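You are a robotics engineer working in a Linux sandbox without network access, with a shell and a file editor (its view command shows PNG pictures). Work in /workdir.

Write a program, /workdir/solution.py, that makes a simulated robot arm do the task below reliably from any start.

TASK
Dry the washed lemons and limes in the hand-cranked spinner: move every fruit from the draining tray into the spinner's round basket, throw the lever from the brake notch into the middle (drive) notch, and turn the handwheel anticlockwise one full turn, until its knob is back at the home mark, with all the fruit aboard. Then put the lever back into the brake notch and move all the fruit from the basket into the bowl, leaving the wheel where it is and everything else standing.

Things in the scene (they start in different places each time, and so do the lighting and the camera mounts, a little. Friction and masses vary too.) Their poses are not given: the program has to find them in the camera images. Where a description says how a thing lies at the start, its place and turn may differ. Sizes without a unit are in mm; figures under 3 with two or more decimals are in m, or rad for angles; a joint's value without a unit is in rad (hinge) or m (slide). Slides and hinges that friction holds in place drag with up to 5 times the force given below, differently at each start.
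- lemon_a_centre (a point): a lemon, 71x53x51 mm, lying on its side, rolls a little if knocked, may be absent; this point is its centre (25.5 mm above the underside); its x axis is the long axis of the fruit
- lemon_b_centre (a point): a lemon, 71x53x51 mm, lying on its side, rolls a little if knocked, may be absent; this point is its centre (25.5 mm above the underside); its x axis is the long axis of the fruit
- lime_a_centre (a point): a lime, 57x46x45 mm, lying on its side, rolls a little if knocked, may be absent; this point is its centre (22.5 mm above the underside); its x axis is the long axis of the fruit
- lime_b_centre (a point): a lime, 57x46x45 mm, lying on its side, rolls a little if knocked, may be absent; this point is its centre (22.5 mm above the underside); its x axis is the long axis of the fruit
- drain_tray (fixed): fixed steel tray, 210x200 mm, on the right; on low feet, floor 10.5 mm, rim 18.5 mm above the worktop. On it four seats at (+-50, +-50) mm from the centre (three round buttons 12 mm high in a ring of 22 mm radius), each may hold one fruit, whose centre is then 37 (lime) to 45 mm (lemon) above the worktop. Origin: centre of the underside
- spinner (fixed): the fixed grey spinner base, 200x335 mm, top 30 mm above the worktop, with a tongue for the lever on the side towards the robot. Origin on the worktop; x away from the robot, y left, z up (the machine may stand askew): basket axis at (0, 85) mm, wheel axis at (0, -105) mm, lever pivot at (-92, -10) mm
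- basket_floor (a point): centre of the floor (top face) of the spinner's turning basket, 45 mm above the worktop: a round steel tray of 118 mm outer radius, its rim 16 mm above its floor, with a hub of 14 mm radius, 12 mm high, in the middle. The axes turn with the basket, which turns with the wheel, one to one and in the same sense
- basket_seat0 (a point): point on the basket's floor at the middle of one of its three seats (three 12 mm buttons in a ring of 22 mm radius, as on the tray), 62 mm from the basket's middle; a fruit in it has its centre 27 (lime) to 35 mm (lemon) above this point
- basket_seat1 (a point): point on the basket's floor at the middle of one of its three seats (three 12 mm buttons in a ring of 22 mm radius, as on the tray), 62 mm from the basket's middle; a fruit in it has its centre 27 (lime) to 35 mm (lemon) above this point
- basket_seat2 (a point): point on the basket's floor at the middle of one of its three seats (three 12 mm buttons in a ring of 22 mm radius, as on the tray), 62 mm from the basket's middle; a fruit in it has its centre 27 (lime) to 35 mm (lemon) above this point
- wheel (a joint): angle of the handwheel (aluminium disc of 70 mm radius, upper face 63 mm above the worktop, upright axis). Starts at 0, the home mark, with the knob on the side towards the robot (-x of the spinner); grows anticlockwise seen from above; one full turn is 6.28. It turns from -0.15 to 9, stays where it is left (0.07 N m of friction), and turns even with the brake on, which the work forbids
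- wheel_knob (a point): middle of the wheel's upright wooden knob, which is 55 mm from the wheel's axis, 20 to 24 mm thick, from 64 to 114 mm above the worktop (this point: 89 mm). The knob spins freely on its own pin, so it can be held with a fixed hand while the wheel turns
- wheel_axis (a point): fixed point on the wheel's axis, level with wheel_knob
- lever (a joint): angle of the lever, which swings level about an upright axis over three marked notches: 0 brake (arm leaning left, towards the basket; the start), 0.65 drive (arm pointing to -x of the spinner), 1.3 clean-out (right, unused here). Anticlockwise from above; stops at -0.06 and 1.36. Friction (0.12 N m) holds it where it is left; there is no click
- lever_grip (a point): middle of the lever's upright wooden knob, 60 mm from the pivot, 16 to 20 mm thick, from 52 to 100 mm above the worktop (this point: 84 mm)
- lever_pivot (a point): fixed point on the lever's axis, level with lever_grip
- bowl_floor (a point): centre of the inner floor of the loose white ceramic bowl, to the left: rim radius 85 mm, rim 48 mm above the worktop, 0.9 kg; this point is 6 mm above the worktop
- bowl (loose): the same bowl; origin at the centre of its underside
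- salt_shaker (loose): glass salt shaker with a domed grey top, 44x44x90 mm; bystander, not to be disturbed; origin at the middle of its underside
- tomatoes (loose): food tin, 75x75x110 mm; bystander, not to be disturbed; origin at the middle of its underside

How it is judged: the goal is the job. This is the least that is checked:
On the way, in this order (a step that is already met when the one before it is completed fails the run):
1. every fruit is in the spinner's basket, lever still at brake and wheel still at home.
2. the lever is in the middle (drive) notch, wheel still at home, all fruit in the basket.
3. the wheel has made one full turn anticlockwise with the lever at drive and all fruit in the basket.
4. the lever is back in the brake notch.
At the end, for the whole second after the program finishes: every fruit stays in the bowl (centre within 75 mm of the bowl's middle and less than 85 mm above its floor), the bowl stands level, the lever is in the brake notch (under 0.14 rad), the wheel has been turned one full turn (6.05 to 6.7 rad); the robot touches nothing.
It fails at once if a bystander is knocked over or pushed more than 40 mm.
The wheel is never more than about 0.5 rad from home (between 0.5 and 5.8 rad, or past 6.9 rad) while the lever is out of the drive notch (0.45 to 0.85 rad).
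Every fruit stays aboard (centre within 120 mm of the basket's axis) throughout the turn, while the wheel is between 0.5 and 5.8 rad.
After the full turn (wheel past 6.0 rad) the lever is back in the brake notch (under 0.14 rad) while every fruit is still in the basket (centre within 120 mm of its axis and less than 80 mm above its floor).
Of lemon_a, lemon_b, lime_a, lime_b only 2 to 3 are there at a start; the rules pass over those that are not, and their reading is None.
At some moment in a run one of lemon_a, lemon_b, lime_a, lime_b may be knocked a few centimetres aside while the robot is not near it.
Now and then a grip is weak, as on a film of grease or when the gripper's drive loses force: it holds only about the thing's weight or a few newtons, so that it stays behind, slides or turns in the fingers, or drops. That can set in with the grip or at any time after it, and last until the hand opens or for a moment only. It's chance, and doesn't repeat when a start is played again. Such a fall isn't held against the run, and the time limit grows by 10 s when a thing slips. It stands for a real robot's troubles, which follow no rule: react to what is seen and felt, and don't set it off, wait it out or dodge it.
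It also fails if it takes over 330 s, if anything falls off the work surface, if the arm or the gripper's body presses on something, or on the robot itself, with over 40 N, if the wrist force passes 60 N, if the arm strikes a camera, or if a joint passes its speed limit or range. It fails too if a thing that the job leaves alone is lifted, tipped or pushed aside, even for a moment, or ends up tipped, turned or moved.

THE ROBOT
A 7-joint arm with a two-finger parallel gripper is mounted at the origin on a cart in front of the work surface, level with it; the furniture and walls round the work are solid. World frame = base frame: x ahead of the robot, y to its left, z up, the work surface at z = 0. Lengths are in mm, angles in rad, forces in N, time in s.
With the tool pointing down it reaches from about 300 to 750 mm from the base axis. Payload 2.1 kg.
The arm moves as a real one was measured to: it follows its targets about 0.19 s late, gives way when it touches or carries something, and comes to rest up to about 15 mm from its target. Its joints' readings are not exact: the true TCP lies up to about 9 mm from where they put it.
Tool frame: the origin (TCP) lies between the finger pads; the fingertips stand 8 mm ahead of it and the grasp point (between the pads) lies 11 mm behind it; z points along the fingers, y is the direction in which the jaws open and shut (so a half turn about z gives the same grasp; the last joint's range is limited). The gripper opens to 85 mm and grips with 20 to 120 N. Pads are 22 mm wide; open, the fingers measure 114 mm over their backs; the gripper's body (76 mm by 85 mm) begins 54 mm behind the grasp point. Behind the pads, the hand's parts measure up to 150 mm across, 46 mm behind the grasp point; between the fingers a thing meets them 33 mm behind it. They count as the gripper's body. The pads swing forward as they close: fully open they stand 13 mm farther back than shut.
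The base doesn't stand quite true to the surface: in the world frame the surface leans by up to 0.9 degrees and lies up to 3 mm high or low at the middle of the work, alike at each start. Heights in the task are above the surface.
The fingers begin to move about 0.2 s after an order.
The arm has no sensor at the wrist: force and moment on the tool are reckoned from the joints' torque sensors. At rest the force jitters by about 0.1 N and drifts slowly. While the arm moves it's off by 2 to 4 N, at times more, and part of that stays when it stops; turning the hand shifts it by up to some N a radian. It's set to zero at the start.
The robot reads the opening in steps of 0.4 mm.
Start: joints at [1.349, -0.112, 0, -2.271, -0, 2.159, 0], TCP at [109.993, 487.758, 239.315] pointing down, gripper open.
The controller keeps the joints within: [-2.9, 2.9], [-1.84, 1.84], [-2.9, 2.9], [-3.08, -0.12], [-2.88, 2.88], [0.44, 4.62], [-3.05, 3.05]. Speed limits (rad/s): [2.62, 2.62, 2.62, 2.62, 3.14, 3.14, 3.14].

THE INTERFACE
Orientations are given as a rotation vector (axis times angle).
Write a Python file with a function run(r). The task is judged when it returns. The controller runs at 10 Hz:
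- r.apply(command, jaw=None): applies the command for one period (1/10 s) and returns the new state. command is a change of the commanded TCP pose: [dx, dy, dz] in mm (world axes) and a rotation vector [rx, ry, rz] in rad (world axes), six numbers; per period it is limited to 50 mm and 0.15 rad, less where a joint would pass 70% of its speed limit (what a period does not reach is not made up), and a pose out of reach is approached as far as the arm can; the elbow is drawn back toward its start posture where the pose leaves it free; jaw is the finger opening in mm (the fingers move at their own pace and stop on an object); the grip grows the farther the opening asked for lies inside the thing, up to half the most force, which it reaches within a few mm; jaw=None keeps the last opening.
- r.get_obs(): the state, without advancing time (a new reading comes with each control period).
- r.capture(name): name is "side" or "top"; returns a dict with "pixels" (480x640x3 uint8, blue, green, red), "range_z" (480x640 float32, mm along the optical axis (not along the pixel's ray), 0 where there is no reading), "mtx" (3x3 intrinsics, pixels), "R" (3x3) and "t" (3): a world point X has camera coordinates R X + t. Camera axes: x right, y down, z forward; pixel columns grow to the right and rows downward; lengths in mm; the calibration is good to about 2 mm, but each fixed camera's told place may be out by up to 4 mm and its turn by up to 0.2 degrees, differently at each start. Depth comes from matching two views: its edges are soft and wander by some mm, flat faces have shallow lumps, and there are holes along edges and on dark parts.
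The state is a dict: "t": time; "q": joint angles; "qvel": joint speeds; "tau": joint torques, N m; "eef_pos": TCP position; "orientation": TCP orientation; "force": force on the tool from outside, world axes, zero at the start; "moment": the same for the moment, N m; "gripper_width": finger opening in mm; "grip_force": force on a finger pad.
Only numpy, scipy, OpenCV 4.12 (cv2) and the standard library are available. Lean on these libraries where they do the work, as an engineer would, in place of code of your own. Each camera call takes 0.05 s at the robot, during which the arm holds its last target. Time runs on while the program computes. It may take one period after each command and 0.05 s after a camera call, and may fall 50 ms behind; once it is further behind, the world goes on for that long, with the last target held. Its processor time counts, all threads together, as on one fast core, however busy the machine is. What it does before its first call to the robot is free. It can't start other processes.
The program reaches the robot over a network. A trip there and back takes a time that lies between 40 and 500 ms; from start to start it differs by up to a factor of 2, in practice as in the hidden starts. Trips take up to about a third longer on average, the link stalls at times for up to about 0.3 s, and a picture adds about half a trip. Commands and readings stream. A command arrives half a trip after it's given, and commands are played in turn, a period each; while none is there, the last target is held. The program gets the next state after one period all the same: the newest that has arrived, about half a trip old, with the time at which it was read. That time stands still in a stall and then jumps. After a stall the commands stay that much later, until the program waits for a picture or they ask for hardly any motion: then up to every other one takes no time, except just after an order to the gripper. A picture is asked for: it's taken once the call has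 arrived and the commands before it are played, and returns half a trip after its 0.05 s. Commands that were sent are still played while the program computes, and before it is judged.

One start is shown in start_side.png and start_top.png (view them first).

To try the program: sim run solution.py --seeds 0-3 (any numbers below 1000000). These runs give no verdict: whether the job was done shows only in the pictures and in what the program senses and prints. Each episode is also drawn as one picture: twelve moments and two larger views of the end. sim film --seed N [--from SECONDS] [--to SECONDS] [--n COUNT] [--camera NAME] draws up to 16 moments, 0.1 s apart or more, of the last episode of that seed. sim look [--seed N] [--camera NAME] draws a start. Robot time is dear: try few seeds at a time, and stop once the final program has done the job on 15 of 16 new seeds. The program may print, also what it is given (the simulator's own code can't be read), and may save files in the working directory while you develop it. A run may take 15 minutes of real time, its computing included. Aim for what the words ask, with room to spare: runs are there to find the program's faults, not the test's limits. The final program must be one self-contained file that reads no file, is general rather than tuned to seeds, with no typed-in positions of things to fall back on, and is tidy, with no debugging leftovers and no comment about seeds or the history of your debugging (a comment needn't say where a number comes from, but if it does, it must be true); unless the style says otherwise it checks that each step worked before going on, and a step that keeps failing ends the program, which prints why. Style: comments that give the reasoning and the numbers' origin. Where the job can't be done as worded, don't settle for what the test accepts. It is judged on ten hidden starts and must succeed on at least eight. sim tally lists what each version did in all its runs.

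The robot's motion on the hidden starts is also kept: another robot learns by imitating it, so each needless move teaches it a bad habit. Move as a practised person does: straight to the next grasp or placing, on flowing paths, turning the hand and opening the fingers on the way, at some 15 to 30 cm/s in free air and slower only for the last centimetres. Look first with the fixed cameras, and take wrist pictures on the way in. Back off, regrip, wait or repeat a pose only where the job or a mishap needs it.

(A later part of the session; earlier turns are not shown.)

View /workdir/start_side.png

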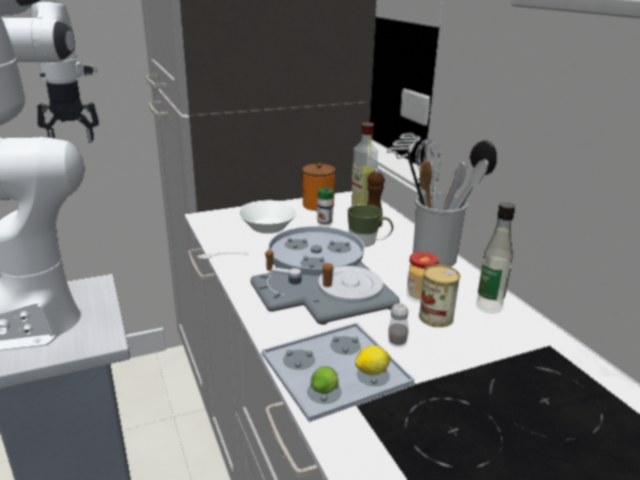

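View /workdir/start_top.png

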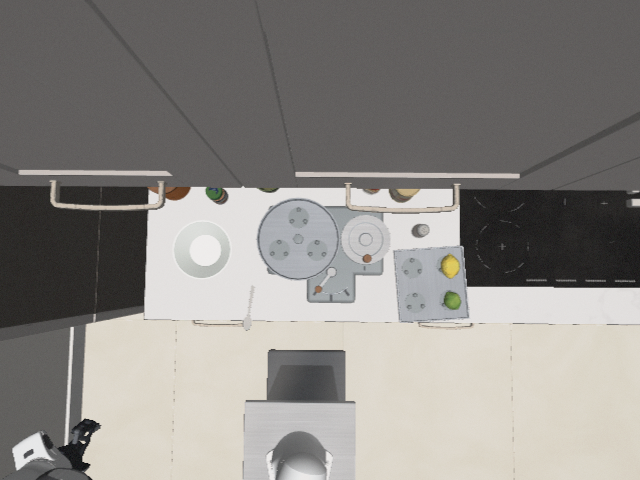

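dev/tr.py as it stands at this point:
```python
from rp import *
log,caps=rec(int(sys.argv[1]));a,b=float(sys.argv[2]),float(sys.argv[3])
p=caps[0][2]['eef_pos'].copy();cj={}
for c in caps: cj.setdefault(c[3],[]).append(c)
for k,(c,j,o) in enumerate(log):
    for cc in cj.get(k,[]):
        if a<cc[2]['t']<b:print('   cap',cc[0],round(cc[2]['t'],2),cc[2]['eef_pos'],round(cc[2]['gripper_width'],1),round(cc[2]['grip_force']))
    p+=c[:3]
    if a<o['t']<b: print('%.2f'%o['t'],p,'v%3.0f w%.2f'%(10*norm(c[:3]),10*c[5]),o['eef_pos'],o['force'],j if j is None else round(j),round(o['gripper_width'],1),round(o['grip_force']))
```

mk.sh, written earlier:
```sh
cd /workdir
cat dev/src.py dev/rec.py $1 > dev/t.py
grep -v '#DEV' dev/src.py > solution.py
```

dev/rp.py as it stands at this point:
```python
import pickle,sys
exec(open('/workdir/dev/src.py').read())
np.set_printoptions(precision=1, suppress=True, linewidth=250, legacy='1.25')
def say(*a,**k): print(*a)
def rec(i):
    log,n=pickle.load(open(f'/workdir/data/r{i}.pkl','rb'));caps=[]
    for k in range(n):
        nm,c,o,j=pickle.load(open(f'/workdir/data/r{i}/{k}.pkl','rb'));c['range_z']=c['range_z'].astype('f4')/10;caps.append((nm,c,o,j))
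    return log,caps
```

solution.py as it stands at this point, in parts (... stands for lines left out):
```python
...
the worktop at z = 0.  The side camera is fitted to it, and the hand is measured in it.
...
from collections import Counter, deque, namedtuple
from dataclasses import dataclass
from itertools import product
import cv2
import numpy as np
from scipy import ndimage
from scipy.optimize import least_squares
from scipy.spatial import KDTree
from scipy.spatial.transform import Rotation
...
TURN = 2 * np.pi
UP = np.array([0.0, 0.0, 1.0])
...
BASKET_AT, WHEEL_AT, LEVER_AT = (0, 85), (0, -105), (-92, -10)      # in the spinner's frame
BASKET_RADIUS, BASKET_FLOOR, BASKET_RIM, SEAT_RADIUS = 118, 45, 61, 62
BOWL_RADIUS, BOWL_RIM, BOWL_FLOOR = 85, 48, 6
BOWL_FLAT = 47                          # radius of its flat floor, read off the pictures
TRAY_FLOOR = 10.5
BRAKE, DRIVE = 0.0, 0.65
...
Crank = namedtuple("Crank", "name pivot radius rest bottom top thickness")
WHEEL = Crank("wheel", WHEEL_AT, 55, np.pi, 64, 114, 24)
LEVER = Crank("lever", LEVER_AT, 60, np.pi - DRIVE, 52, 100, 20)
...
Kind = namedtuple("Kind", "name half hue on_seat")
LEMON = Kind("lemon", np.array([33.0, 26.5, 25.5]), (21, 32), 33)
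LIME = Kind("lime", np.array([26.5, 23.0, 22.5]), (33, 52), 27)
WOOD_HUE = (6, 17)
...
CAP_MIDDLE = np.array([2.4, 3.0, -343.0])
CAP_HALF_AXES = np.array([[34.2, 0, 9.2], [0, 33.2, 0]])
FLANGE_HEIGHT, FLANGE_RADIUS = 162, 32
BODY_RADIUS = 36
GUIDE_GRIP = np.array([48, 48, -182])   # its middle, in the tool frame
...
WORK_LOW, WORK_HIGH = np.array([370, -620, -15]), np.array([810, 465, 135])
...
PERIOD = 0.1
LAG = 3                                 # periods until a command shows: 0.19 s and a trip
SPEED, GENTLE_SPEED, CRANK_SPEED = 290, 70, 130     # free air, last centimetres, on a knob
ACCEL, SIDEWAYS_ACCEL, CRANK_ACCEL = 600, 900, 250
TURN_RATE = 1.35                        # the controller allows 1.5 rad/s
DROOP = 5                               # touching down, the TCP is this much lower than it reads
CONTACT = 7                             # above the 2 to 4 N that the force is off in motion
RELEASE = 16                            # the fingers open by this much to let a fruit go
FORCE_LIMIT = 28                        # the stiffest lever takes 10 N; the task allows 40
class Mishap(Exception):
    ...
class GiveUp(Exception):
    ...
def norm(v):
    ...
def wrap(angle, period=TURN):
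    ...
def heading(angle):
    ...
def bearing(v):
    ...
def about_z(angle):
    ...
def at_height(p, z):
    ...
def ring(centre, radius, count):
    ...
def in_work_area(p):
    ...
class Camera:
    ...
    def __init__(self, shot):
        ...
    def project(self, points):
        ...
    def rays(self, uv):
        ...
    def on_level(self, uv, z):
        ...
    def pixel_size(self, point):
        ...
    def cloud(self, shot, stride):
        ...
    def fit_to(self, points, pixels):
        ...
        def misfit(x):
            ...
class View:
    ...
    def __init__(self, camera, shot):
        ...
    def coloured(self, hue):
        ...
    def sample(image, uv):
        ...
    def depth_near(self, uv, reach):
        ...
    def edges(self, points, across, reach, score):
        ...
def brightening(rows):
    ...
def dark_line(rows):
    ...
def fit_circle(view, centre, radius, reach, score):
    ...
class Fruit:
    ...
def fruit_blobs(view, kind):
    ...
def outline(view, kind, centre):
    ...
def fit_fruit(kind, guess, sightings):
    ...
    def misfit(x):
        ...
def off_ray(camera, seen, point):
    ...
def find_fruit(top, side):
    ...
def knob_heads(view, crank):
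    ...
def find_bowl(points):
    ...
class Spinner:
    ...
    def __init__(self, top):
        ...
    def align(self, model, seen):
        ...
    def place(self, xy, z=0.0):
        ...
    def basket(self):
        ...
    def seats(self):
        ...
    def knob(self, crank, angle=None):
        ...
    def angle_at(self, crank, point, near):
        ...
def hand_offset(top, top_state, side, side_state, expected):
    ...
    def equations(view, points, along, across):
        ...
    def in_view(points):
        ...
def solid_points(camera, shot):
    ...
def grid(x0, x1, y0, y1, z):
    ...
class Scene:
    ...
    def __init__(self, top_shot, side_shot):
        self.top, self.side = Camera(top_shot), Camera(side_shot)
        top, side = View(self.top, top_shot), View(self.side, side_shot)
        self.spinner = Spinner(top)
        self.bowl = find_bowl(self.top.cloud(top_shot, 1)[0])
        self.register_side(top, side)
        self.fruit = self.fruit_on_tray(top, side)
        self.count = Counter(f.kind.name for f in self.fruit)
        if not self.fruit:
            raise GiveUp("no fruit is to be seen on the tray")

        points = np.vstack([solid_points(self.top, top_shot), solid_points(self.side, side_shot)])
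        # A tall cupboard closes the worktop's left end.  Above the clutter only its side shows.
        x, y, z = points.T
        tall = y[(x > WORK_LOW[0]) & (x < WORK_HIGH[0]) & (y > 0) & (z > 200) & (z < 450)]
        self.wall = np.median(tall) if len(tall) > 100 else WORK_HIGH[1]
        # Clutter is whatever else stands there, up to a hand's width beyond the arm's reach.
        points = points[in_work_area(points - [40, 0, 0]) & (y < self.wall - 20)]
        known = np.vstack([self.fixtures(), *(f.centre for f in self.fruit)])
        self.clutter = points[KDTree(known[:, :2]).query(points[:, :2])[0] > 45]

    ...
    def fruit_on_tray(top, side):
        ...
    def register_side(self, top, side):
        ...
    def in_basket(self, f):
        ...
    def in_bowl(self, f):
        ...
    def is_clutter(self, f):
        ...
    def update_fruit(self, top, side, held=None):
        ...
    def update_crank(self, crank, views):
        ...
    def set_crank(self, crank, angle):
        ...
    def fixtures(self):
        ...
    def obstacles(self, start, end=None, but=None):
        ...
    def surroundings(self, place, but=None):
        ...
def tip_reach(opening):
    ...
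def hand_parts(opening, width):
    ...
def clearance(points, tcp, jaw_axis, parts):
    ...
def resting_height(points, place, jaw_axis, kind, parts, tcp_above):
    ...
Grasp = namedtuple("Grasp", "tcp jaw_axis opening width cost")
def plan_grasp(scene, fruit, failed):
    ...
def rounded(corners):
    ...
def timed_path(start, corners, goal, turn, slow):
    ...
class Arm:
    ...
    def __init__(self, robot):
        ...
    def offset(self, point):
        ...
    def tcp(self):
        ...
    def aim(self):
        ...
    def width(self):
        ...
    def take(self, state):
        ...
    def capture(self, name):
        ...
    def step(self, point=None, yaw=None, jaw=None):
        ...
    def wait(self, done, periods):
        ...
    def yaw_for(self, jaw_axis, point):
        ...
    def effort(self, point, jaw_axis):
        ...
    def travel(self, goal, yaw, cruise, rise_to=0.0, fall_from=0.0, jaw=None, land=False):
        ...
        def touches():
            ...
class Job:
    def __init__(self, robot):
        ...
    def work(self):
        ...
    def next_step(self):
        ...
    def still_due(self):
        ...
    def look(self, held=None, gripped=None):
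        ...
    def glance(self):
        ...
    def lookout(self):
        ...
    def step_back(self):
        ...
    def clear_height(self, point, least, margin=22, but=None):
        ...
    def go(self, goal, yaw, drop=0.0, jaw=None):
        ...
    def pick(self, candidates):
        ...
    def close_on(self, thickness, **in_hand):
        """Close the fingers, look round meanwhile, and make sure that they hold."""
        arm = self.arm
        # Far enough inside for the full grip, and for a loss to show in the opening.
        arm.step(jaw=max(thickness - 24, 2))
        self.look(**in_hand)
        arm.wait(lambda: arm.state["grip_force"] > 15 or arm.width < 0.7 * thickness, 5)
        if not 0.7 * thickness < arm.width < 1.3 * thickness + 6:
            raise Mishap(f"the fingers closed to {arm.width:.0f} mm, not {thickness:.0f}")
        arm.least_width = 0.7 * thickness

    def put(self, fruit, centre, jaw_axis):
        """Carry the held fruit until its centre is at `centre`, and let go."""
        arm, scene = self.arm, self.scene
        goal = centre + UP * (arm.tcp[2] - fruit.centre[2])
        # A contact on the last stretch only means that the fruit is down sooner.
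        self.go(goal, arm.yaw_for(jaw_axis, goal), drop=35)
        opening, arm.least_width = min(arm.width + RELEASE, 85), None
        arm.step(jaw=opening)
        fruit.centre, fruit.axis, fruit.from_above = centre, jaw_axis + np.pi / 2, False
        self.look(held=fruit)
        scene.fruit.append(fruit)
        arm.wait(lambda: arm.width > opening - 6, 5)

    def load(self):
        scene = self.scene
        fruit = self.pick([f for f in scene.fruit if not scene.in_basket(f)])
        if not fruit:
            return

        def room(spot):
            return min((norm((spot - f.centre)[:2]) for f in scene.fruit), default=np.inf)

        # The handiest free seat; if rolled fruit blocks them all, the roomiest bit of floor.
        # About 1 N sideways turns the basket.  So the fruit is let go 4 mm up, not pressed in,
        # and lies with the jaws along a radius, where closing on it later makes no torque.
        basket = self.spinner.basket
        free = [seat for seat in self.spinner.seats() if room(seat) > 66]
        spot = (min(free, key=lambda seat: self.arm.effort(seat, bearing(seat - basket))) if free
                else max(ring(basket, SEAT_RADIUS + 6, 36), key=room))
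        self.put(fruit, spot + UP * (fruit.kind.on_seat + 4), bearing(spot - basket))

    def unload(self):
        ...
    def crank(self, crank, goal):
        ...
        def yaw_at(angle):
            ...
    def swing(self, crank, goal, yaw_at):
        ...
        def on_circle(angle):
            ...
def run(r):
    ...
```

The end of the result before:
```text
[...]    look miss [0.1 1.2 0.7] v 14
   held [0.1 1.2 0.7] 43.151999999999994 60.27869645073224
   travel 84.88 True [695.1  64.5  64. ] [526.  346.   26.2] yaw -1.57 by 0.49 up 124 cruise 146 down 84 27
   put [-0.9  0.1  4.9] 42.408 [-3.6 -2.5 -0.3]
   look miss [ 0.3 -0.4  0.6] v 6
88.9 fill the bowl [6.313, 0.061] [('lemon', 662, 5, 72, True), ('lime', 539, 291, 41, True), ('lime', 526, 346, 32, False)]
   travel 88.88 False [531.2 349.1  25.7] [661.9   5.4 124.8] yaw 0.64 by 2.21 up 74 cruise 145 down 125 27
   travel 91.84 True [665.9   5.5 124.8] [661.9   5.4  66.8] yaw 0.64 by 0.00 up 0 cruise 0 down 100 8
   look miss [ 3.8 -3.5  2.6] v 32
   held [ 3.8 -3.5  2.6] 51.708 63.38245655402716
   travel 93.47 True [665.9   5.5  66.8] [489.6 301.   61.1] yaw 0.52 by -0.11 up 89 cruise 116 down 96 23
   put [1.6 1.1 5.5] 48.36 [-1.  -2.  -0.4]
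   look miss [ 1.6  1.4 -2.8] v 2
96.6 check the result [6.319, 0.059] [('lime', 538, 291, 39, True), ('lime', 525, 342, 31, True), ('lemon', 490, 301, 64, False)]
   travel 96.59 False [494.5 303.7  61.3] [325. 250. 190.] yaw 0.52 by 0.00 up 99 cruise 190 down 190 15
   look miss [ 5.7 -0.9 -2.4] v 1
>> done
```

```bash
cd /workdir && cat > dev/cl.py <<'E'
from rp import *
i=int(sys.argv[1]);log,caps=rec(i);sc=Scene(caps[0][1],caps[1][1]);sp=sc.spinner
pts=[solid_points(sc.top,caps[0][1]),solid_points(sc.side,caps[1][1])]
im=np.full((900,1200,3),255,'u1')
def px(p):return int(600-(p[1]-60)*2.5),int(450-(p[0]-690)*2.5)
for P,col in zip(pts,((255,0,0),(0,160,0))):
    for p in P[P[:,2]>68]: cv2.circle(im,px(p),2,col,-1)
for p in sc.fixtures(): cv2.circle(im,px(p),1,(0,0,0),-1)
for p in sc.clutter: cv2.circle(im,px(p),4,(0,0,255),1)
a=cv2.resize(caps[0][1]['pixels'][150:330,200:440],None,fx=2.5,fy=2.5,interpolation=cv2.INTER_CUBIC)
b=cv2.resize(caps[1][1]['pixels'][150:330,220:460],None,fx=2.5,fy=2.5,interpolation=cv2.INTER_CUBIC)
cv2.imwrite('data/b.png',np.hstack([im,np.vstack([a,b])]))
for P in pts:
    m=(norm(P[:,:2]-[775,70])<70)&(P[:,2]>66);print(len(P[m]),np.percentile(P[m],[0,5,50,95,100],axis=0) if m.any() else '')
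print(sp.basket)
E
cd dev; python3 cl.py 13 2>&1 || true; cd ..; python3 dev/cl.py 13; python3 dev/tr.py 13 62.6 64.4
```

View /workdir/data/b.png

```text
0 
56 [[740.4  27.9  66.4]
 [742.9  33.2  68.1]
 [784.1  72.2  73.2]
 [814.  115.3  78.4]
 [816.3 127.1  80.1]]
[624.8  70.7  45. ]
0 
56 [[740.4  27.9  66.4]
 [742.9  33.2  68.1]
 [784.1  72.2  73.2]
 [814.  115.3  78.4]
 [816.3 127.1  80.1]]
[624.8  70.7  45. ]
   cap side 62.66 [694.2  54.  127.7] 69.9 0
62.77 [699.5  59.6 124.4] v 30 w0.00 [695.6  54.  123.6] [-4.9  0.1  1. ] None 69.9 0
62.87 [699.5  59.6 115.5] v 89 w0.00 [696.4  54.3 122.8] [-5.  -0.4  1.5] None 69.9 0
62.96 [699.5  59.6 102.1] v134 w0.00 [696.8  54.4 123.1] [-5.1 -0.6  1. ] None 69.9 0
63.06 [699.5  59.6  93.1] v 91 w0.00 [696.6  54.6 122.5] [-6.3 -0.5  1.5] None 69.9 0
63.16 [699.5  59.6  86.1] v 70 w0.00 [695.3  54.9 118.2] [-3.7  0.3  1. ] None 69.9 0
63.26 [699.5  59.6  79.2] v 70 w0.00 [693.1  55.3 109.2] [-4.5 -2.8  0.5] None 69.9 0
63.35 [699.5  59.6  72.3] v 69 w0.00 [692.5  55.7  99.1] [-3.3 -1.9  1.2] None 69.9 0
63.44 [699.5  59.6  69.4] v 30 w0.00 [692.5  55.9  94.6] [-7.6 -2.8  3.4] None 69.9 1
63.56 [699.5  59.6  69.4] v  0 w0.00 [692.7  56.   94.1] [-12.1  -3.6  14. ] None 69.9 7
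63.64 [699.5  59.6  94.1] v247 w0.00 [692.6  56.   93.9] [-11.9  -3.5  15. ] None 69.9 7
63.76 [699.5  59.6  94.1] v  0 w0.00 [692.6  56.   93.9] [-11.3  -3.8  16.6] 90 69.9 8
63.86 [699.5  59.6  94.1] v  0 w0.00 [692.8  56.   94.3] [-9.6 -3.7  9.9] None 69.9 5
63.96 [699.5  59.6  94.1] v  0 w0.00 [692.8  56.   94.4] [-8.5 -3.9  7.8] None 69.9 4
64.05 [699.5  59.6  94.1] v  0 w0.00 [691.2  55.6  93.6] [-12.4  -4.5   5.1] None 74.4 8
64.16 [699.5  59.6  94.1] v  0 w0.00 [685.8  54.1  90.4] [-14.1  -4.2   6.8] None 85.2 9
64.25 [699.5  59.6  94.1] v  0 w0.00 [685.7  54.1  90.5] [-12.3  -4.    3.3] None 85.2 7
64.35 [699.5  59.6  94.1] v  0 w0.00 [685.7  54.1  90.5] [-12.2  -4.2   3.7] None 85.2 7
```

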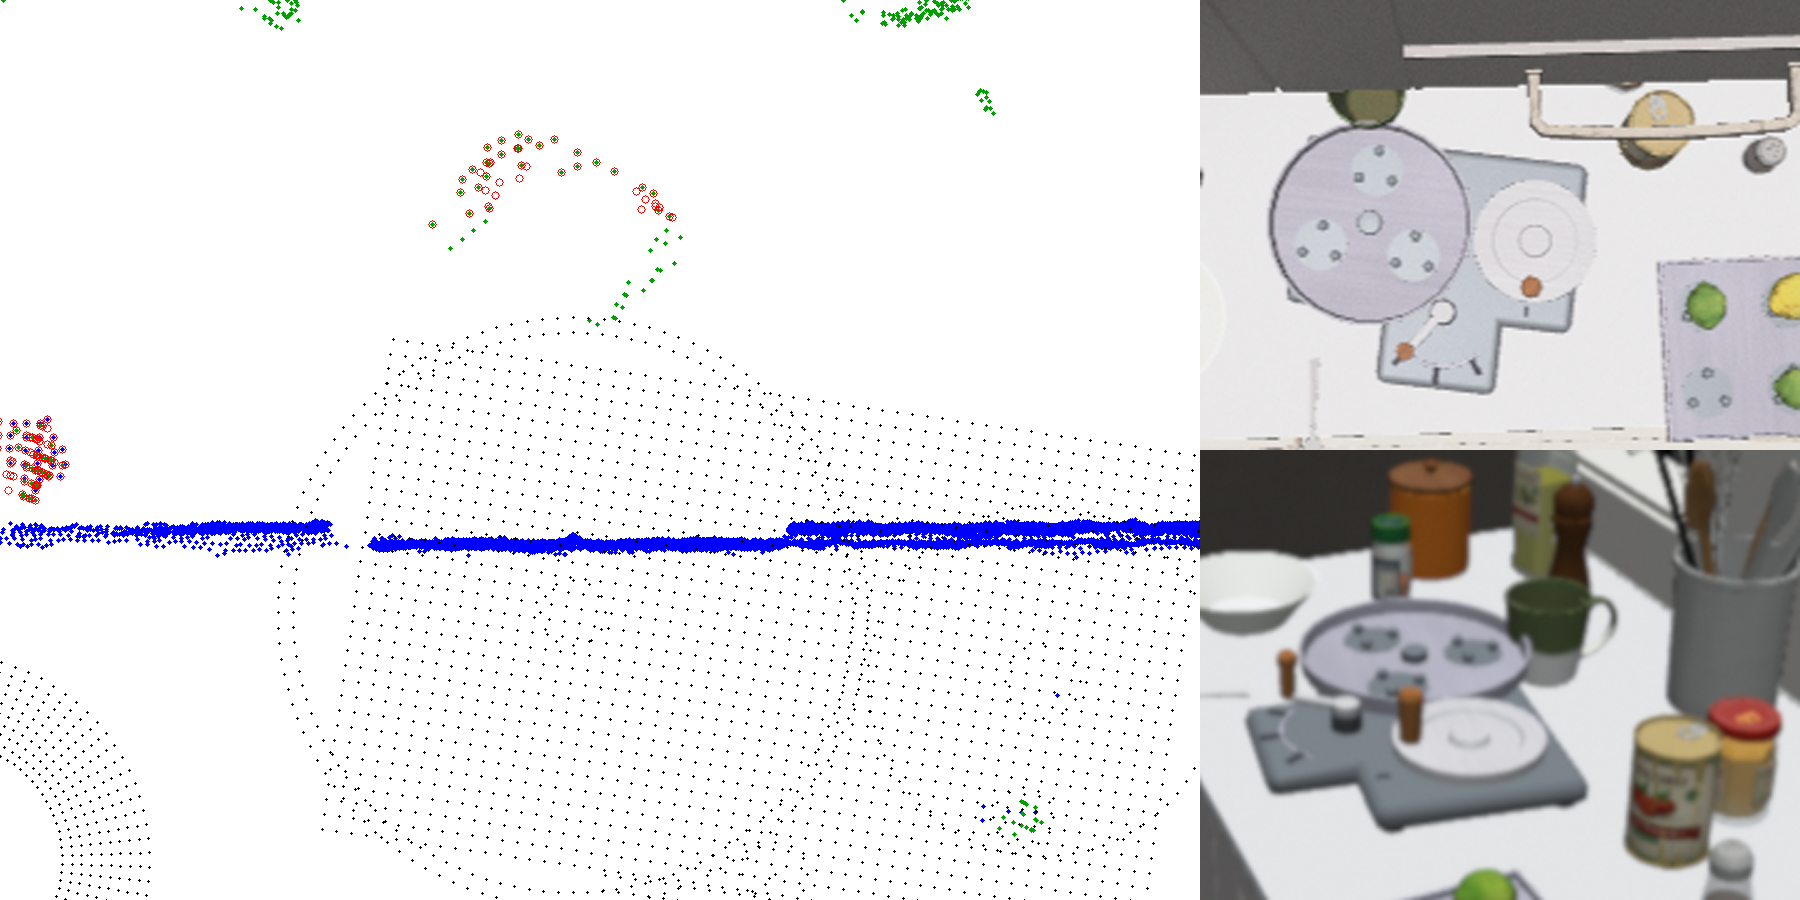

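```bash
cd /workdir && ls data | head -80; cat > dev/save0.py <<'E'

def run(r):
    a,b=r.capture('top'),r.capture('side');i=0
    os.makedirs('/workdir/data/s',exist_ok=True)
    while True:
        try: f=open(f'/workdir/data/s/{i}.pkl','xb'); break
        except FileExistsError: i+=1
    pickle.dump([dict(c,range_z=(c['range_z']*10).astype('u2')) for c in(a,b)],f)
E
sh dev/mk.sh dev/save0.py; sim run dev/t.py --seeds 100-131 | tail -3; ls data/s | wc -l
```

```text
a.png
b.png
g0.pkl
g1.pkl
g10.pkl
g11.pkl
g2.pkl
g3.pkl
g4.pkl
g5.pkl
g6.pkl
g7.pkl
g8.pkl
g9.pkl
j.png
r0.pkl
r1
r1.pkl
r1.txt
r10
r10.pkl
r10.txt
r11
r11.pkl
r11.txt
r12
r12.pkl
r12.txt
r13
r13.pkl
r13.txt
r14
r14.pkl
r14.txt
r2
r2.pkl
r2.txt
r3
r3.pkl
r3.txt
r4
r4.pkl
r4.txt
r5
r5.pkl
r5.txt
r6
r6.pkl
r6.txt
r7
r7.pkl
r7.txt
r8
r8.pkl
r8.txt
r9
r9.pkl
r9.txt
s0.pkl
s1.pkl
sides.png
tops.png
seed 131: ran (2.04 s)
  peaks (forces smoothed over 0.04 s; joint_speed as a share of its limit): {'wrist_N': 0.05, 'joint_speed': 0.0}
32 run
32
```

```bash
cd /workdir && cat >> dev/rp.py <<'E'
def start(i):
    cs=pickle.load(open(f'/workdir/data/s/{i}.pkl','rb'))
    for c in cs:c['range_z']=c['range_z'].astype('f4')/10
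    return cs
E
cat > dev/cl2.py <<'E'
from rp import *
ims=[]
for i in range(32):
    a,b=start(i);sc=Scene(a,b);sp=sc.spinner
    u=sc.top.project(sp.basket+[30,-40,0]);s=1.9
    im=cv2.warpAffine(a['pixels'],np.array([[s,0,140-s*u[0]],[0,s,110-s*u[1]]]),(330,230),flags=cv2.INTER_CUBIC)
    fx=sc.fixtures();T=KDTree(fx[:,:2])
    for P,col in((solid_points(sc.top,a),(255,0,0)),(solid_points(sc.side,b),(0,0,255))):
        P=P[in_work_area(P-[40,0,0])];P=P[T.query(P[:,:2])[0]<45]
        h=np.array([fx[n,2].max() for n in T.query_ball_point(P[:,:2],45)])
        for p in P[P[:,2]>h+3]:
            q=(sc.top.project(p)-u)*s+[140,110];cv2.circle(im,tuple(q.round().astype(int)),1,col,-1)
    cv2.putText(im,str(i),(5,20),0,.7,(0,255,255),2);ims.append(im)
ims+=[ims[0]*0]*(-len(ims)%6)
cv2.imwrite('data/b.png',np.vstack([np.hstack(ims[i:i+6]) for i in range(0,len(ims),6)]))
E
python3 dev/cl2.py
```

View /workdir/data/b.png

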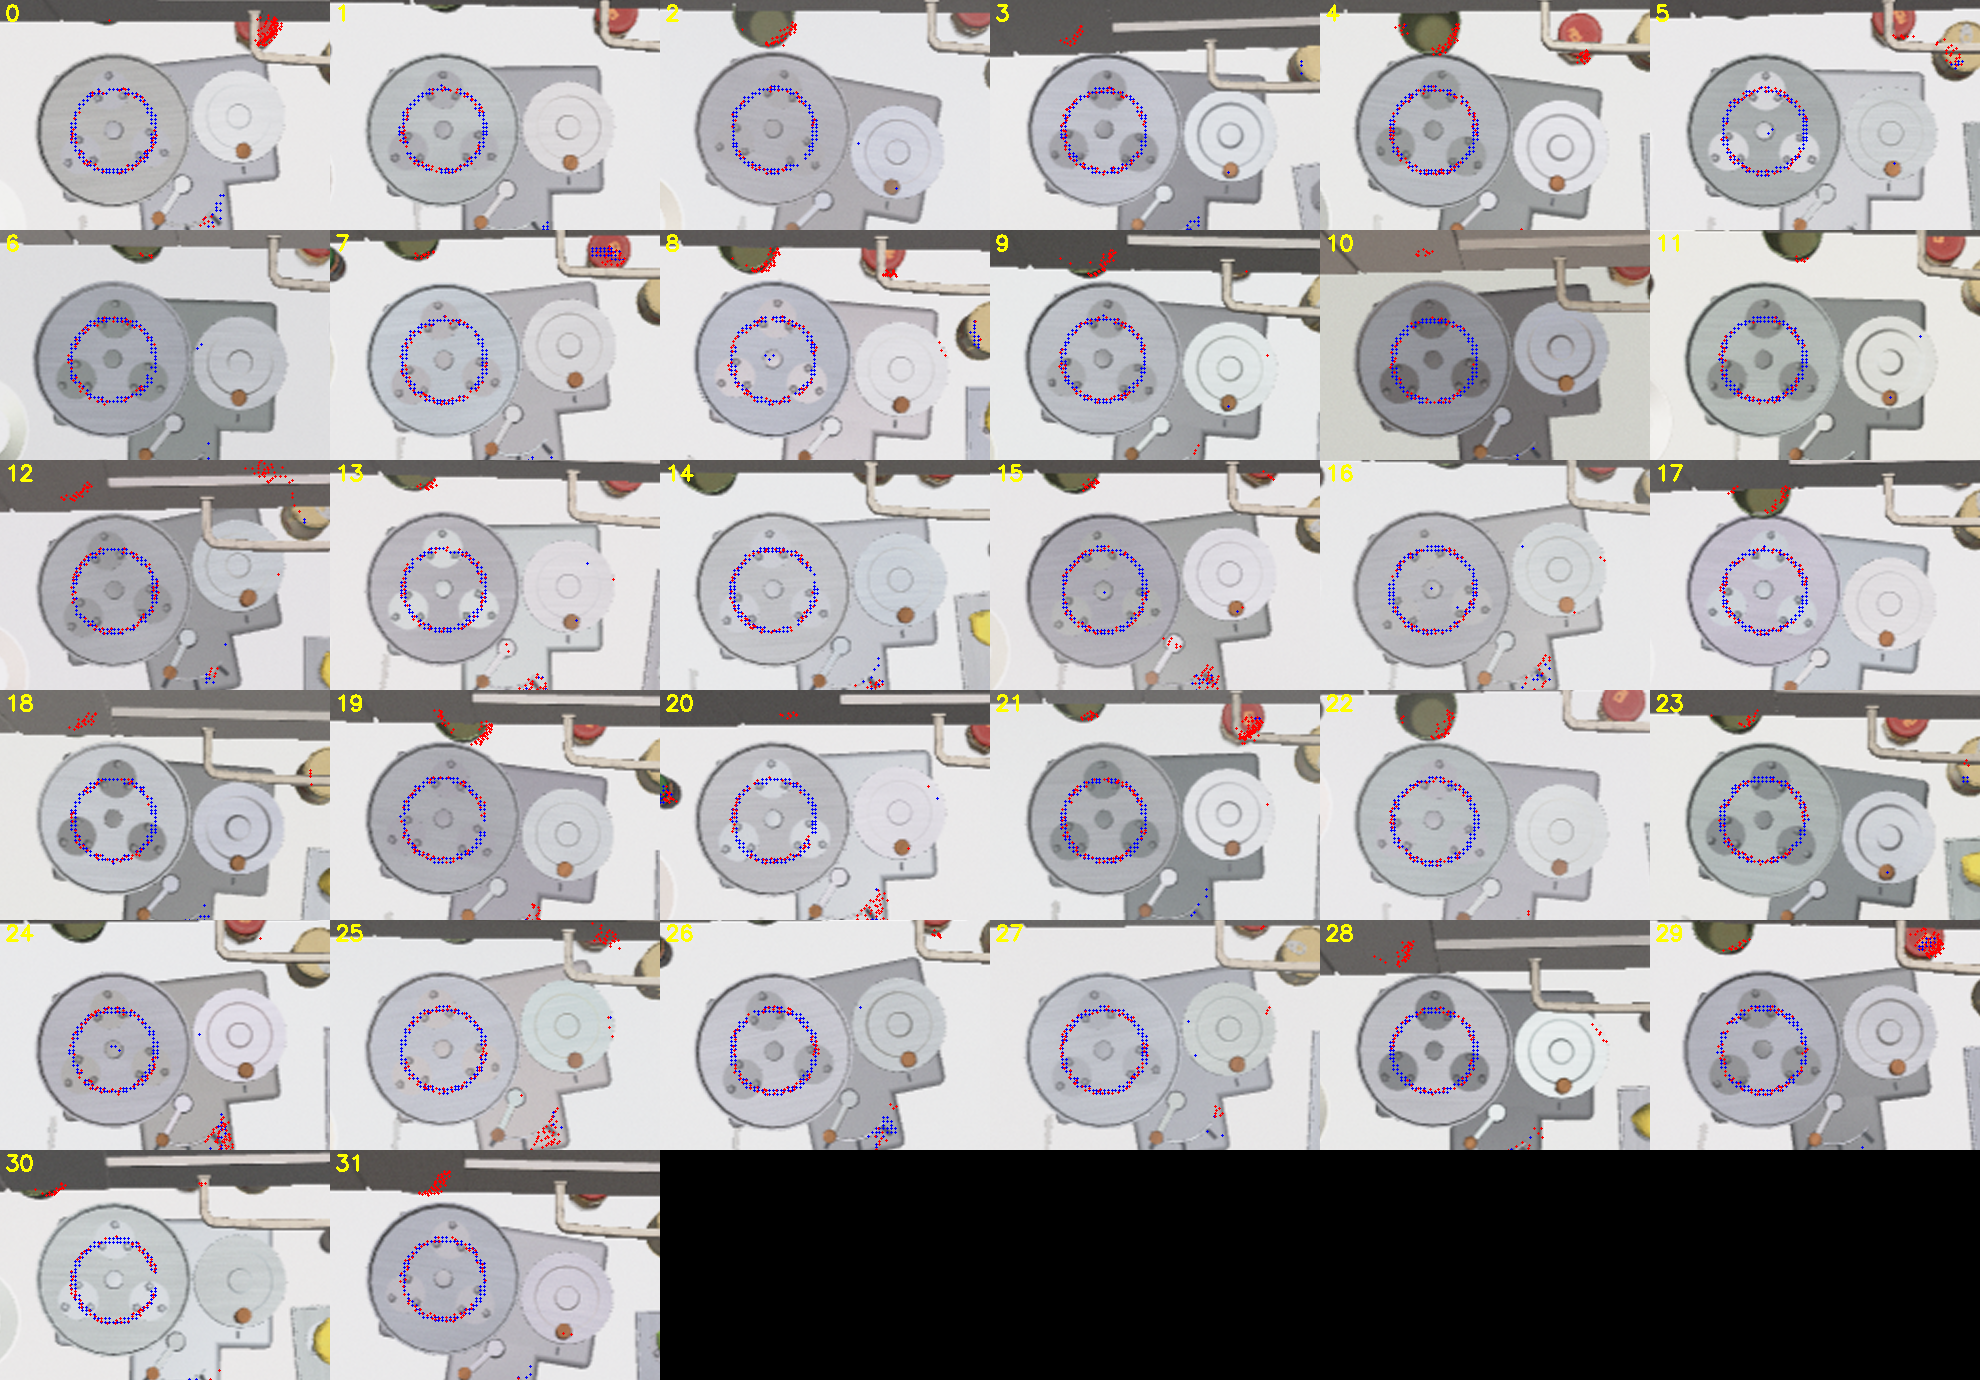

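```bash
cd /workdir && cat > dev/cl3.py <<'E'
from rp import *
for i in range(32):
    a,b=start(i);sc=Scene(a,b);sp=sc.spinner
    P=np.vstack([solid_points(sc.top,a),solid_points(sc.side,b)]);P=P[in_work_area(P-[40,0,0])]
    near=lambda k:KDTree(np.array(k)[:,:2]).query(P[:,:2])[0]<45
    P=P[near(sc.fixtures())&~near([sp.knob(WHEEL),sp.knob(LEVER)]+[f.centre for f in sc.fruit])]
    r=norm((P-sp.basket)[:,:2]);mug=(r<170)&(r>95)&(abs(bearing(P-sp.basket))<.7)&(P[:,2]>62)
    own=((r<125)|(norm((P-sp.place(WHEEL_AT))[:,:2])<85)|(P[:,0]<sp.basket[0]-50)&(abs(P[:,1])<150)|(norm((P-sc.bowl)[:,:2])<90))&~mug
    print(i,sp.basket[:2],'ghost top z',np.sort(P[own,2])[-4:],'mug',[(mug&(P[:,2]>h)).sum() for h in(62,66,68,70)],[round(r[mug&(P[:,2]>h)].min(initial=999)) for h in(62,66,68,70)],P[mug,2].max(initial=0).round())
E
python3 dev/cl3.py
```

```text
0 [607.4 101.3] ghost top z [68.9 69.4 70.1 70.7] mug [1, 1, 1, 1] [162, 162, 162, 162] 78.0
1 [581.7  99.1] ghost top z [69.1 69.2 71.1 72.8] mug [0, 0, 0, 0] [999, 999, 999, 999] 0.0
2 [606.   87.6] ghost top z [69.6 69.9 70.6 72.6] mug [43, 35, 30, 25] [123, 126, 127, 127] 90.0
3 [646.3  38.6] ghost top z [67.  67.1 67.7 69.3] mug [20, 17, 15, 10] [137, 137, 137, 142] 78.0
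4 [603.1  50.5] ghost top z [66.9 66.9 67.5 70.9] mug [51, 42, 34, 32] [111, 111, 111, 111] 81.0
5 [601.1  51.5] ghost top z [69.6 69.8 69.9 69.9] mug [0, 0, 0, 0] [999, 999, 999, 999] 0.0
6 [617.7 114.5] ghost top z [68.1 68.2 69.4 69.9] mug [5, 5, 5, 4] [159, 159, 159, 159] 80.0
7 [593.4  60.3] ghost top z [68.7 69.5 69.8 70.9] mug [14, 11, 9, 7] [157, 157, 157, 157] 82.0
8 [615.4   9.4] ghost top z [68.8 69.5 70.3 70.3] mug [48, 42, 40, 36] [128, 128, 128, 128] 89.0
9 [650.4  53.8] ghost top z [68.9 69.1 69.3 69.9] mug [38, 32, 29, 25] [123, 124, 124, 124] 82.0
10 [627.8  59.5] ghost top z [67.2 67.6 69.  69.3] mug [12, 9, 9, 8] [155, 155, 155, 155] 80.0
11 [577.3 106.5] ghost top z [68.3 69.6 70.9 70.9] mug [8, 7, 7, 7] [154, 154, 154, 154] 85.0
12 [657.9  14.5] ghost top z [70.4 70.5 70.5 71.6] mug [32, 27, 24, 20] [145, 145, 145, 145] 85.0
13 [586.1  53.6] ghost top z [69.1 70.3 72.1 76.7] mug [20, 17, 16, 15] [151, 152, 153, 153] 86.0
14 [588.5  10.1] ghost top z [68.4 69.1 69.9 69.9] mug [0, 0, 0, 0] [999, 999, 999, 999] 0.0
15 [594.1  67.6] ghost top z [67.6 68.3 69.3 71.6] mug [18, 14, 13, 13] [152, 152, 152, 152] 87.0
16 [574.4  82.3] ghost top z [69.5 70.1 70.3 70.7] mug [0, 0, 0, 0] [999, 999, 999, 999] 0.0
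17 [624.8  70.7] ghost top z [66.6 67.1 67.8 68.6] mug [35, 26, 24, 20] [116, 116, 116, 116] 78.0
18 [625.3  28.8] ghost top z [65.8 66.3 66.6 67. ] mug [25, 18, 17, 17] [146, 146, 146, 146] 81.0
19 [618.6  62.2] ghost top z [68.  68.1 68.1 69.2] mug [56, 48, 47, 40] [121, 121, 121, 124] 87.0
20 [619.9 112.6] ghost top z [68.3 68.6 68.7 68.8] mug [10, 8, 6, 5] [154, 154, 157, 158] 78.0
21 [601.8  54. ] ghost top z [66.9 67.  67.4 69.6] mug [17, 14, 13, 11] [151, 151, 151, 151] 84.0
22 [585.8  65.4] ghost top z [68.7 68.9 69.5 70.3] mug [42, 39, 36, 29] [120, 120, 120, 121] 84.0
23 [623.2  28.9] ghost top z [66.9 68.2 68.3 69.7] mug [19, 14, 13, 11] [139, 139, 139, 140] 83.0
24 [584.6  44.9] ghost top z [69.7 69.8 70.9 71.3] mug [0, 0, 0, 0] [999, 999, 999, 999] 0.0
25 [586.8  69.7] ghost top z [71.1 71.1 71.3 72.8] mug [0, 0, 0, 0] [999, 999, 999, 999] 0.0
26 [570.4  82. ] ghost top z [67.2 67.2 68.5 68.9] mug [0, 0, 0, 0] [999, 999, 999, 999] 0.0
27 [574.4  53.6] ghost top z [68.8 68.9 70.4 72.4] mug [0, 0, 0, 0] [999, 999, 999, 999] 0.0
28 [655.8  18.3] ghost top z [70.7 70.8 71.2 72. ] mug [37, 34, 31, 29] [134, 134, 134, 134] 88.0
29 [580.4  51.6] ghost top z [66.8 66.9 67.4 69.2] mug [15, 11, 9, 9] [152, 152, 152, 152] 76.0
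30 [632.8   2.1] ghost top z [70.2 70.7 71.7 71.8] mug [20, 16, 15, 13] [153, 153, 153, 153] 85.0
31 [650.5  42.9] ghost top z [68.6 68.9 68.9 70.2] mug [55, 45, 42, 37] [126, 127, 127, 127] 89.0
```

```bash
cd /workdir && cat > /tmp/e.py <<'E'
s=open('dev/src.py').read()
def rep(a,b):
    global s
    assert s.count(a)==1,(s.count(a),a)
    s=s.replace(a,b)
rep('''        points = points[in_work_area(points - [40, 0, 0]) & (y < self.wall - 20)]
        known = np.vstack([self.fixtures(), *(f.centre for f in self.fruit)])
        self.clutter = points[KDTree(known[:, :2]).query(points[:, :2])[0] > 45]
''','''        self.clutter = self.unknown(points[in_work_area(points - [40, 0, 0]) & (y < self.wall - 20)])

    def unknown(self, points):
        """The points that are not on the spinner, the bowl or the fruit."""
        def near(known):
            """Depth errors scatter a thing's points up to 45 mm round it."""
            return KDTree(known[:, :2]).query(points[:, :2])[0] < 45

        fixtures = self.fixtures()
        tall = np.vstack([fixtures[fixtures[:, 2] > BASKET_RIM], *(f.centre for f in self.fruit)])
        # What rises above the basket's rim is a stranger however near it stands.  The dark mug
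        # may even overhang the rim, and shows only in patches: they are grown by 12 mm.
        close = points[near(fixtures) & ~near(tall) & (points[:, 2] > BASKET_RIM + 6)]
        return np.vstack([points[~near(fixtures) & ~near(tall)],
                          *(close + shift for shift in ring(8 * UP, 12, 6))])
''')
rep('''        if not 0.7 * thickness <''','''        if not 0.7 * thickness <''')
rep('''        basket = self.spinner.basket
        free = [seat for seat in self.spinner.seats() if room(seat) > 66]
        spot = (min(free, key=lambda seat: self.arm.effort(seat, bearing(seat - basket))) if free
                else max(ring(basket, SEAT_RADIUS + 6, 36), key=room))
        self.put(fruit, spot + UP * (fruit.kind.on_seat + 4), bearing(spot - basket))
''','''        # It is laid askew only where the fingers would lack room to take it out again.
        basket, parts = self.spinner.basket, hand_parts(arm.width + 24, arm.width)
        spots = ([seat for seat in self.spinner.seats() if room(seat) > 66]
                 or [max(ring(basket, SEAT_RADIUS + 6, 36), key=room)])
        options = []
        for spot in spots:
            centre = spot + UP * (fruit.kind.on_seat + 4)
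            points = scene.surroundings(spot)
            for skew in np.arange(-2, 4) * np.pi / 6:
                jaw_axis = bearing(spot - basket) + skew
                gap = clearance(points, self.holding(fruit, centre), jaw_axis, parts)
                cost = arm.effort(spot, jaw_axis) + 400 * abs(skew) + 200 * max(4 - gap, 0)
                options.append((cost, centre, jaw_axis))
                say('      seat', spot, '%.2f gap %.1f cost %.0f' % (skew, gap, cost), level=2) #DEV
        self.put(fruit, *min(options, key=lambda option: option[0])[1:])
''')
rep('''    def load(self):
        scene = self.scene
''','''    def load(self):
        arm, scene = self.arm, self.scene
''')
rep('''        goal = centre + UP * (arm.tcp[2] - fruit.centre[2])
''','''        goal = self.holding(fruit, centre)
''')
rep('''    def put(self, fruit''','''    def holding(self, fruit, centre):
        """Where the TCP will be when the fruit that has just been grasped is at `centre`."""
        return centre + UP * (self.arm.tcp[2] - fruit.centre[2])

    def put(self, fruit''')
open('dev/src.py','w').write(s)
E
python3 /tmp/e.py; cat > dev/cl4.py <<'E'
from rp import *
import time
for i in range(32):
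    a,b=start(i);t=time.process_time();sc=Scene(a,b);t=time.process_time()-t;sp=sc.spinner;c=sc.clutter
    gh=c[(norm((c-sp.basket)[:,:2])<160)&(abs(bearing(c-sp.basket))>.9)]
    out=[]
    for k,s in enumerate(sp.seats()):
        P=sc.surroundings(s);row=[]
        for kind,dz in((LEMON,9.5),(LIME,6)):
            w=2*kind.half[1]-2
            row.append([round(clearance(P,s+UP*(kind.on_seat+4-dz),bearing(s-sp.basket)+sk,hand_parts(w+24,w))) for sk in (np.arange(-2,4)*np.pi/6 if k==0 else [0])])
        out.append(row)
    ph=[(f.kind.name,f.centre.round(),f.dev) for f in find_fruit(View(sc.top,a),View(sc.side,b)) if f.centre[0]>650 and not sc.is_clutter(f)]
    print(i,'%.2f'%t,len(gh),out,ph)
E
python3 dev/cl4.py; python3 - <<'E'
import sys;sys.path.insert(0,'dev')
from rp import *
log,caps=rec(13);sc=Scene(caps[0][1],caps[1][1])
for k,(n,c,o,j) in enumerate(caps):
    if n=='side' and caps[k-1][0]=='top':
        T=View(sc.top,caps[k-1][1])
        for f in find_fruit(T,View(sc.side,c)):
            if f.centre[0]>730:
                u,v=sc.top.project(f.centre).round().astype(int);print(k,f.kind.name,f.centre,f.dev,sc.is_clutter(f),T.hue[v,u],T.saturation[v,u],T.value[v,u])
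E
```

```text
0 0.41 0 [[[11, 8, 8, 8, 12, 16], [9, 9, 9, 9, 9, 17]], [[8], [9]], [[8], [9]]] []
1 0.36 0 [[[11, 8, 8, 8, 12, 15], [9, 9, 9, 9, 9, 18]], [[8], [9]], [[8], [9]]] []
2 0.38 0 [[[11, 8, 3, 2, 12, 15], [9, 9, 6, 5, 9, 18]], [[8], [9]], [[8], [9]]] []
3 0.33 0 [[[12, 8, 8, 8, 11, 15], [9, 9, 9, 9, 9, 18]], [[8], [9]], [[8], [9]]] []
4 0.40 0 [[[12, 1, -10, -4, 11, 16], [9, 1, -9, -4, 9, 17]], [[8], [9]], [[8], [9]]] []
5 0.39 0 [[[11, 8, 8, 8, 12, 16], [9, 9, 9, 9, 9, 17]], [[8], [9]], [[8], [9]]] []
6 0.36 0 [[[11, 8, 8, 8, 12, 15], [9, 9, 9, 9, 9, 18]], [[8], [9]], [[8], [9]]] []
7 0.33 0 [[[11, 8, 8, 8, 12, 16], [9, 9, 9, 9, 9, 18]], [[8], [9]], [[8], [9]]] []
8 0.47 0 [[[11, 8, 5, 4, 12, 16], [9, 9, 6, 7, 9, 18]], [[8], [9]], [[8], [9]]] []
9 0.38 0 [[[11, 8, 3, 0, 12, 16], [9, 9, 4, 4, 9, 18]], [[8], [9]], [[8], [9]]] []
10 0.35 0 [[[12, 8, 8, 8, 11, 16], [9, 9, 9, 9, 9, 17]], [[8], [9]], [[8], [9]]] []
11 0.44 0 [[[11, 8, 8, 8, 12, 16], [9, 9, 9, 9, 9, 17]], [[8], [9]], [[8], [9]]] []
12 0.38 0 [[[12, 8, 8, 8, 11, 16], [9, 9, 9, 9, 9, 17]], [[8], [9]], [[8], [9]]] []
13 0.34 0 [[[11, 8, 8, 8, 13, 16], [9, 9, 9, 9, 9, 17]], [[8], [9]], [[8], [9]]] []
14 0.42 0 [[[11, 8, 8, 8, 12, 16], [9, 9, 9, 9, 9, 18]], [[8], [9]], [[8], [9]]] []
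15 0.40 6 [[[12, 8, 8, 8, 11, 16], [9, 9, 9, 9, 9, 17]], [[8], [9]], [[8], [9]]] []
16 0.39 0 [[[12, 8, 8, 8, 11, 15], [9, 9, 9, 9, 9, 18]], [[8], [9]], [[8], [9]]] []
17 0.38 0 [[[12, 5, -8, -3, 11, 16], [9, 5, -7, -1, 9, 17]], [[8], [9]], [[8], [9]]] [('lemon', array([776.,  74., -12.]), (array([0.5]), array([-4.7]), 'top'))]
18 0.37 0 [[[11, 8, 8, 8, 12, 16], [9, 9, 9, 9, 9, 17]], [[8], [9]], [[8], [9]]] []
19 0.36 0 [[[7, -2, 3, 7, 13, 16], [9, 2, 7, 9, 9, 17]], [[8], [9]], [[8], [9]]] []
20 0.32 115 [[[11, 8, 8, 8, 13, 16], [9, 9, 9, 9, 9, 17]], [[8], [9]], [[8], [9]]] []
21 0.44 0 [[[11, 8, 8, 8, 11, 16], [9, 9, 9, 9, 9, 18]], [[8], [9]], [[8], [9]]] []
22 0.33 0 [[[11, 4, -5, 2, 13, 16], [9, 4, -3, 2, 9, 17]], [[8], [9]], [[8], [9]]] []
23 0.35 0 [[[11, 8, 8, 8, 11, 16], [9, 9, 9, 9, 9, 18]], [[8], [9]], [[8], [9]]] []
24 0.36 0 [[[11, 8, 8, 8, 12, 16], [9, 9, 9, 9, 9, 17]], [[8], [9]], [[8], [9]]] []
25 0.38 0 [[[11, 8, 8, 8, 12, 16], [9, 9, 9, 9, 9, 17]], [[8], [9]], [[8], [9]]] []
26 0.34 0 [[[11, 8, 8, 8, 11, 16], [9, 9, 9, 9, 9, 18]], [[8], [9]], [[8], [9]]] []
27 0.39 0 [[[12, 8, 8, 8, 12, 17], [9, 9, 9, 9, 9, 17]], [[8], [9]], [[8], [9]]] []
28 0.35 0 [[[12, 8, 8, 8, 11, 16], [9, 9, 9, 9, 9, 17]], [[8], [9]], [[8], [9]]] []
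29 0.35 0 [[[12, 8, 8, 8, 11, 16], [9, 9, 9, 9, 9, 17]], [[8], [9]], [[8], [9]]] [('lemon', array([762., 117.,  -9.]), (array([0.7]), array([-2.9]), 'top'))]
30 0.37 0 [[[12, 8, 8, 8, 11, 15], [9, 9, 9, 9, 9, 18]], [[8], [9]], [[8], [9]]] []
31 0.37 0 [[[13, 8, 8, 5, 9, 16], [9, 9, 9, 9, 9, 17]], [[8], [9]], [[8], [9]]] []
1 lemon [776.5  73.8 -12.3] (array([0.5]), array([-4.7]), 'top') False 27 90 108
3 lemon [774.8  74.4  -7.5] (array([0.5]), array([-5.]), 'top') False 27 82 112
5 lemon [778.7  71.5  -9.1] (array([0.7]), array([-2.4]), 'top') False 24 87 108
10 lemon [774.1  74.4  -5. ] (array([0.5]), array([-4.7]), 'top') False 27 78 111
12 lemon [775.7  74.9 -12.4] (array([0.5]), array([-4.6]), 'top') False 26 83 110
14 lemon [775.2  73.5  -9.8] (array([0.5]), array([-4.9]), 'top') False 27 82 112
17 lemon [775.5  74.5 -12.4] (array([0.6]), array([-4.4]), 'top') False 27 79 110
19 lemon [779.4  72.4 -10.4] (array([0.7]), array([-2.4]), 'top') False 27 83 111
21 lemon [777.8  71.2  -5. ] (array([0.6]), array([-2.4]), 'top') False 25 83 113
24 lemon [775.2  74.1 -12.7] (array([0.5]), array([-4.8]), 'top') False 29 76 108
26 lemon [775.   74.7  -8.4] (array([0.5]), array([-4.6]), 'top') False 26 88 110
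28 lemon [778.7  71.1  -9.6] (array([0.7]), array([-2.9]), 'top') False 26 87 108
30 lemon [775.3  75.   -8.8] (array([0.5]), array([-4.5]), 'top') False 26 83 110
32 lemon [776.6  73.  -10.4] (array([0.6]), array([-3.6]), 'top') False 27 87 108
35 lemon [775.7  70.1  -7.7] (array([0.5]), array([-5.]), 'top') False 27 79 110
37 lemon [775.9  73.3 -12.5] (array([0.5]), array([-5.1]), 'top') False 27 84 109
40 lemon [776.7  72.3  -9. ] (array([0.5]), array([-3.9]), 'top') False 26 80 109
43 lemon [775.6  74.7 -13.5] (array([0.5]), array([-4.7]), 'top') False 27 81 110
46 lemon [777.1  74.3 -14.1] (array([0.5]), array([-4.5]), 'top') False 28 84 109
51 lemon [776.9  72.5  -8.9] (array([0.5]), array([-3.5]), 'top') False 27 80 109
56 lemon [775.7  74.9 -12.6] (array([0.5]), array([-4.6]), 'top') False 27 80 111
58 lemon [776.   73.9 -12.9] (array([0.5]), array([-4.8]), 'top') False 27 83 111
60 lemon [775.5  74.5 -11.4] (array([0.5]), array([-4.6]), 'top') False 27 83 111
```

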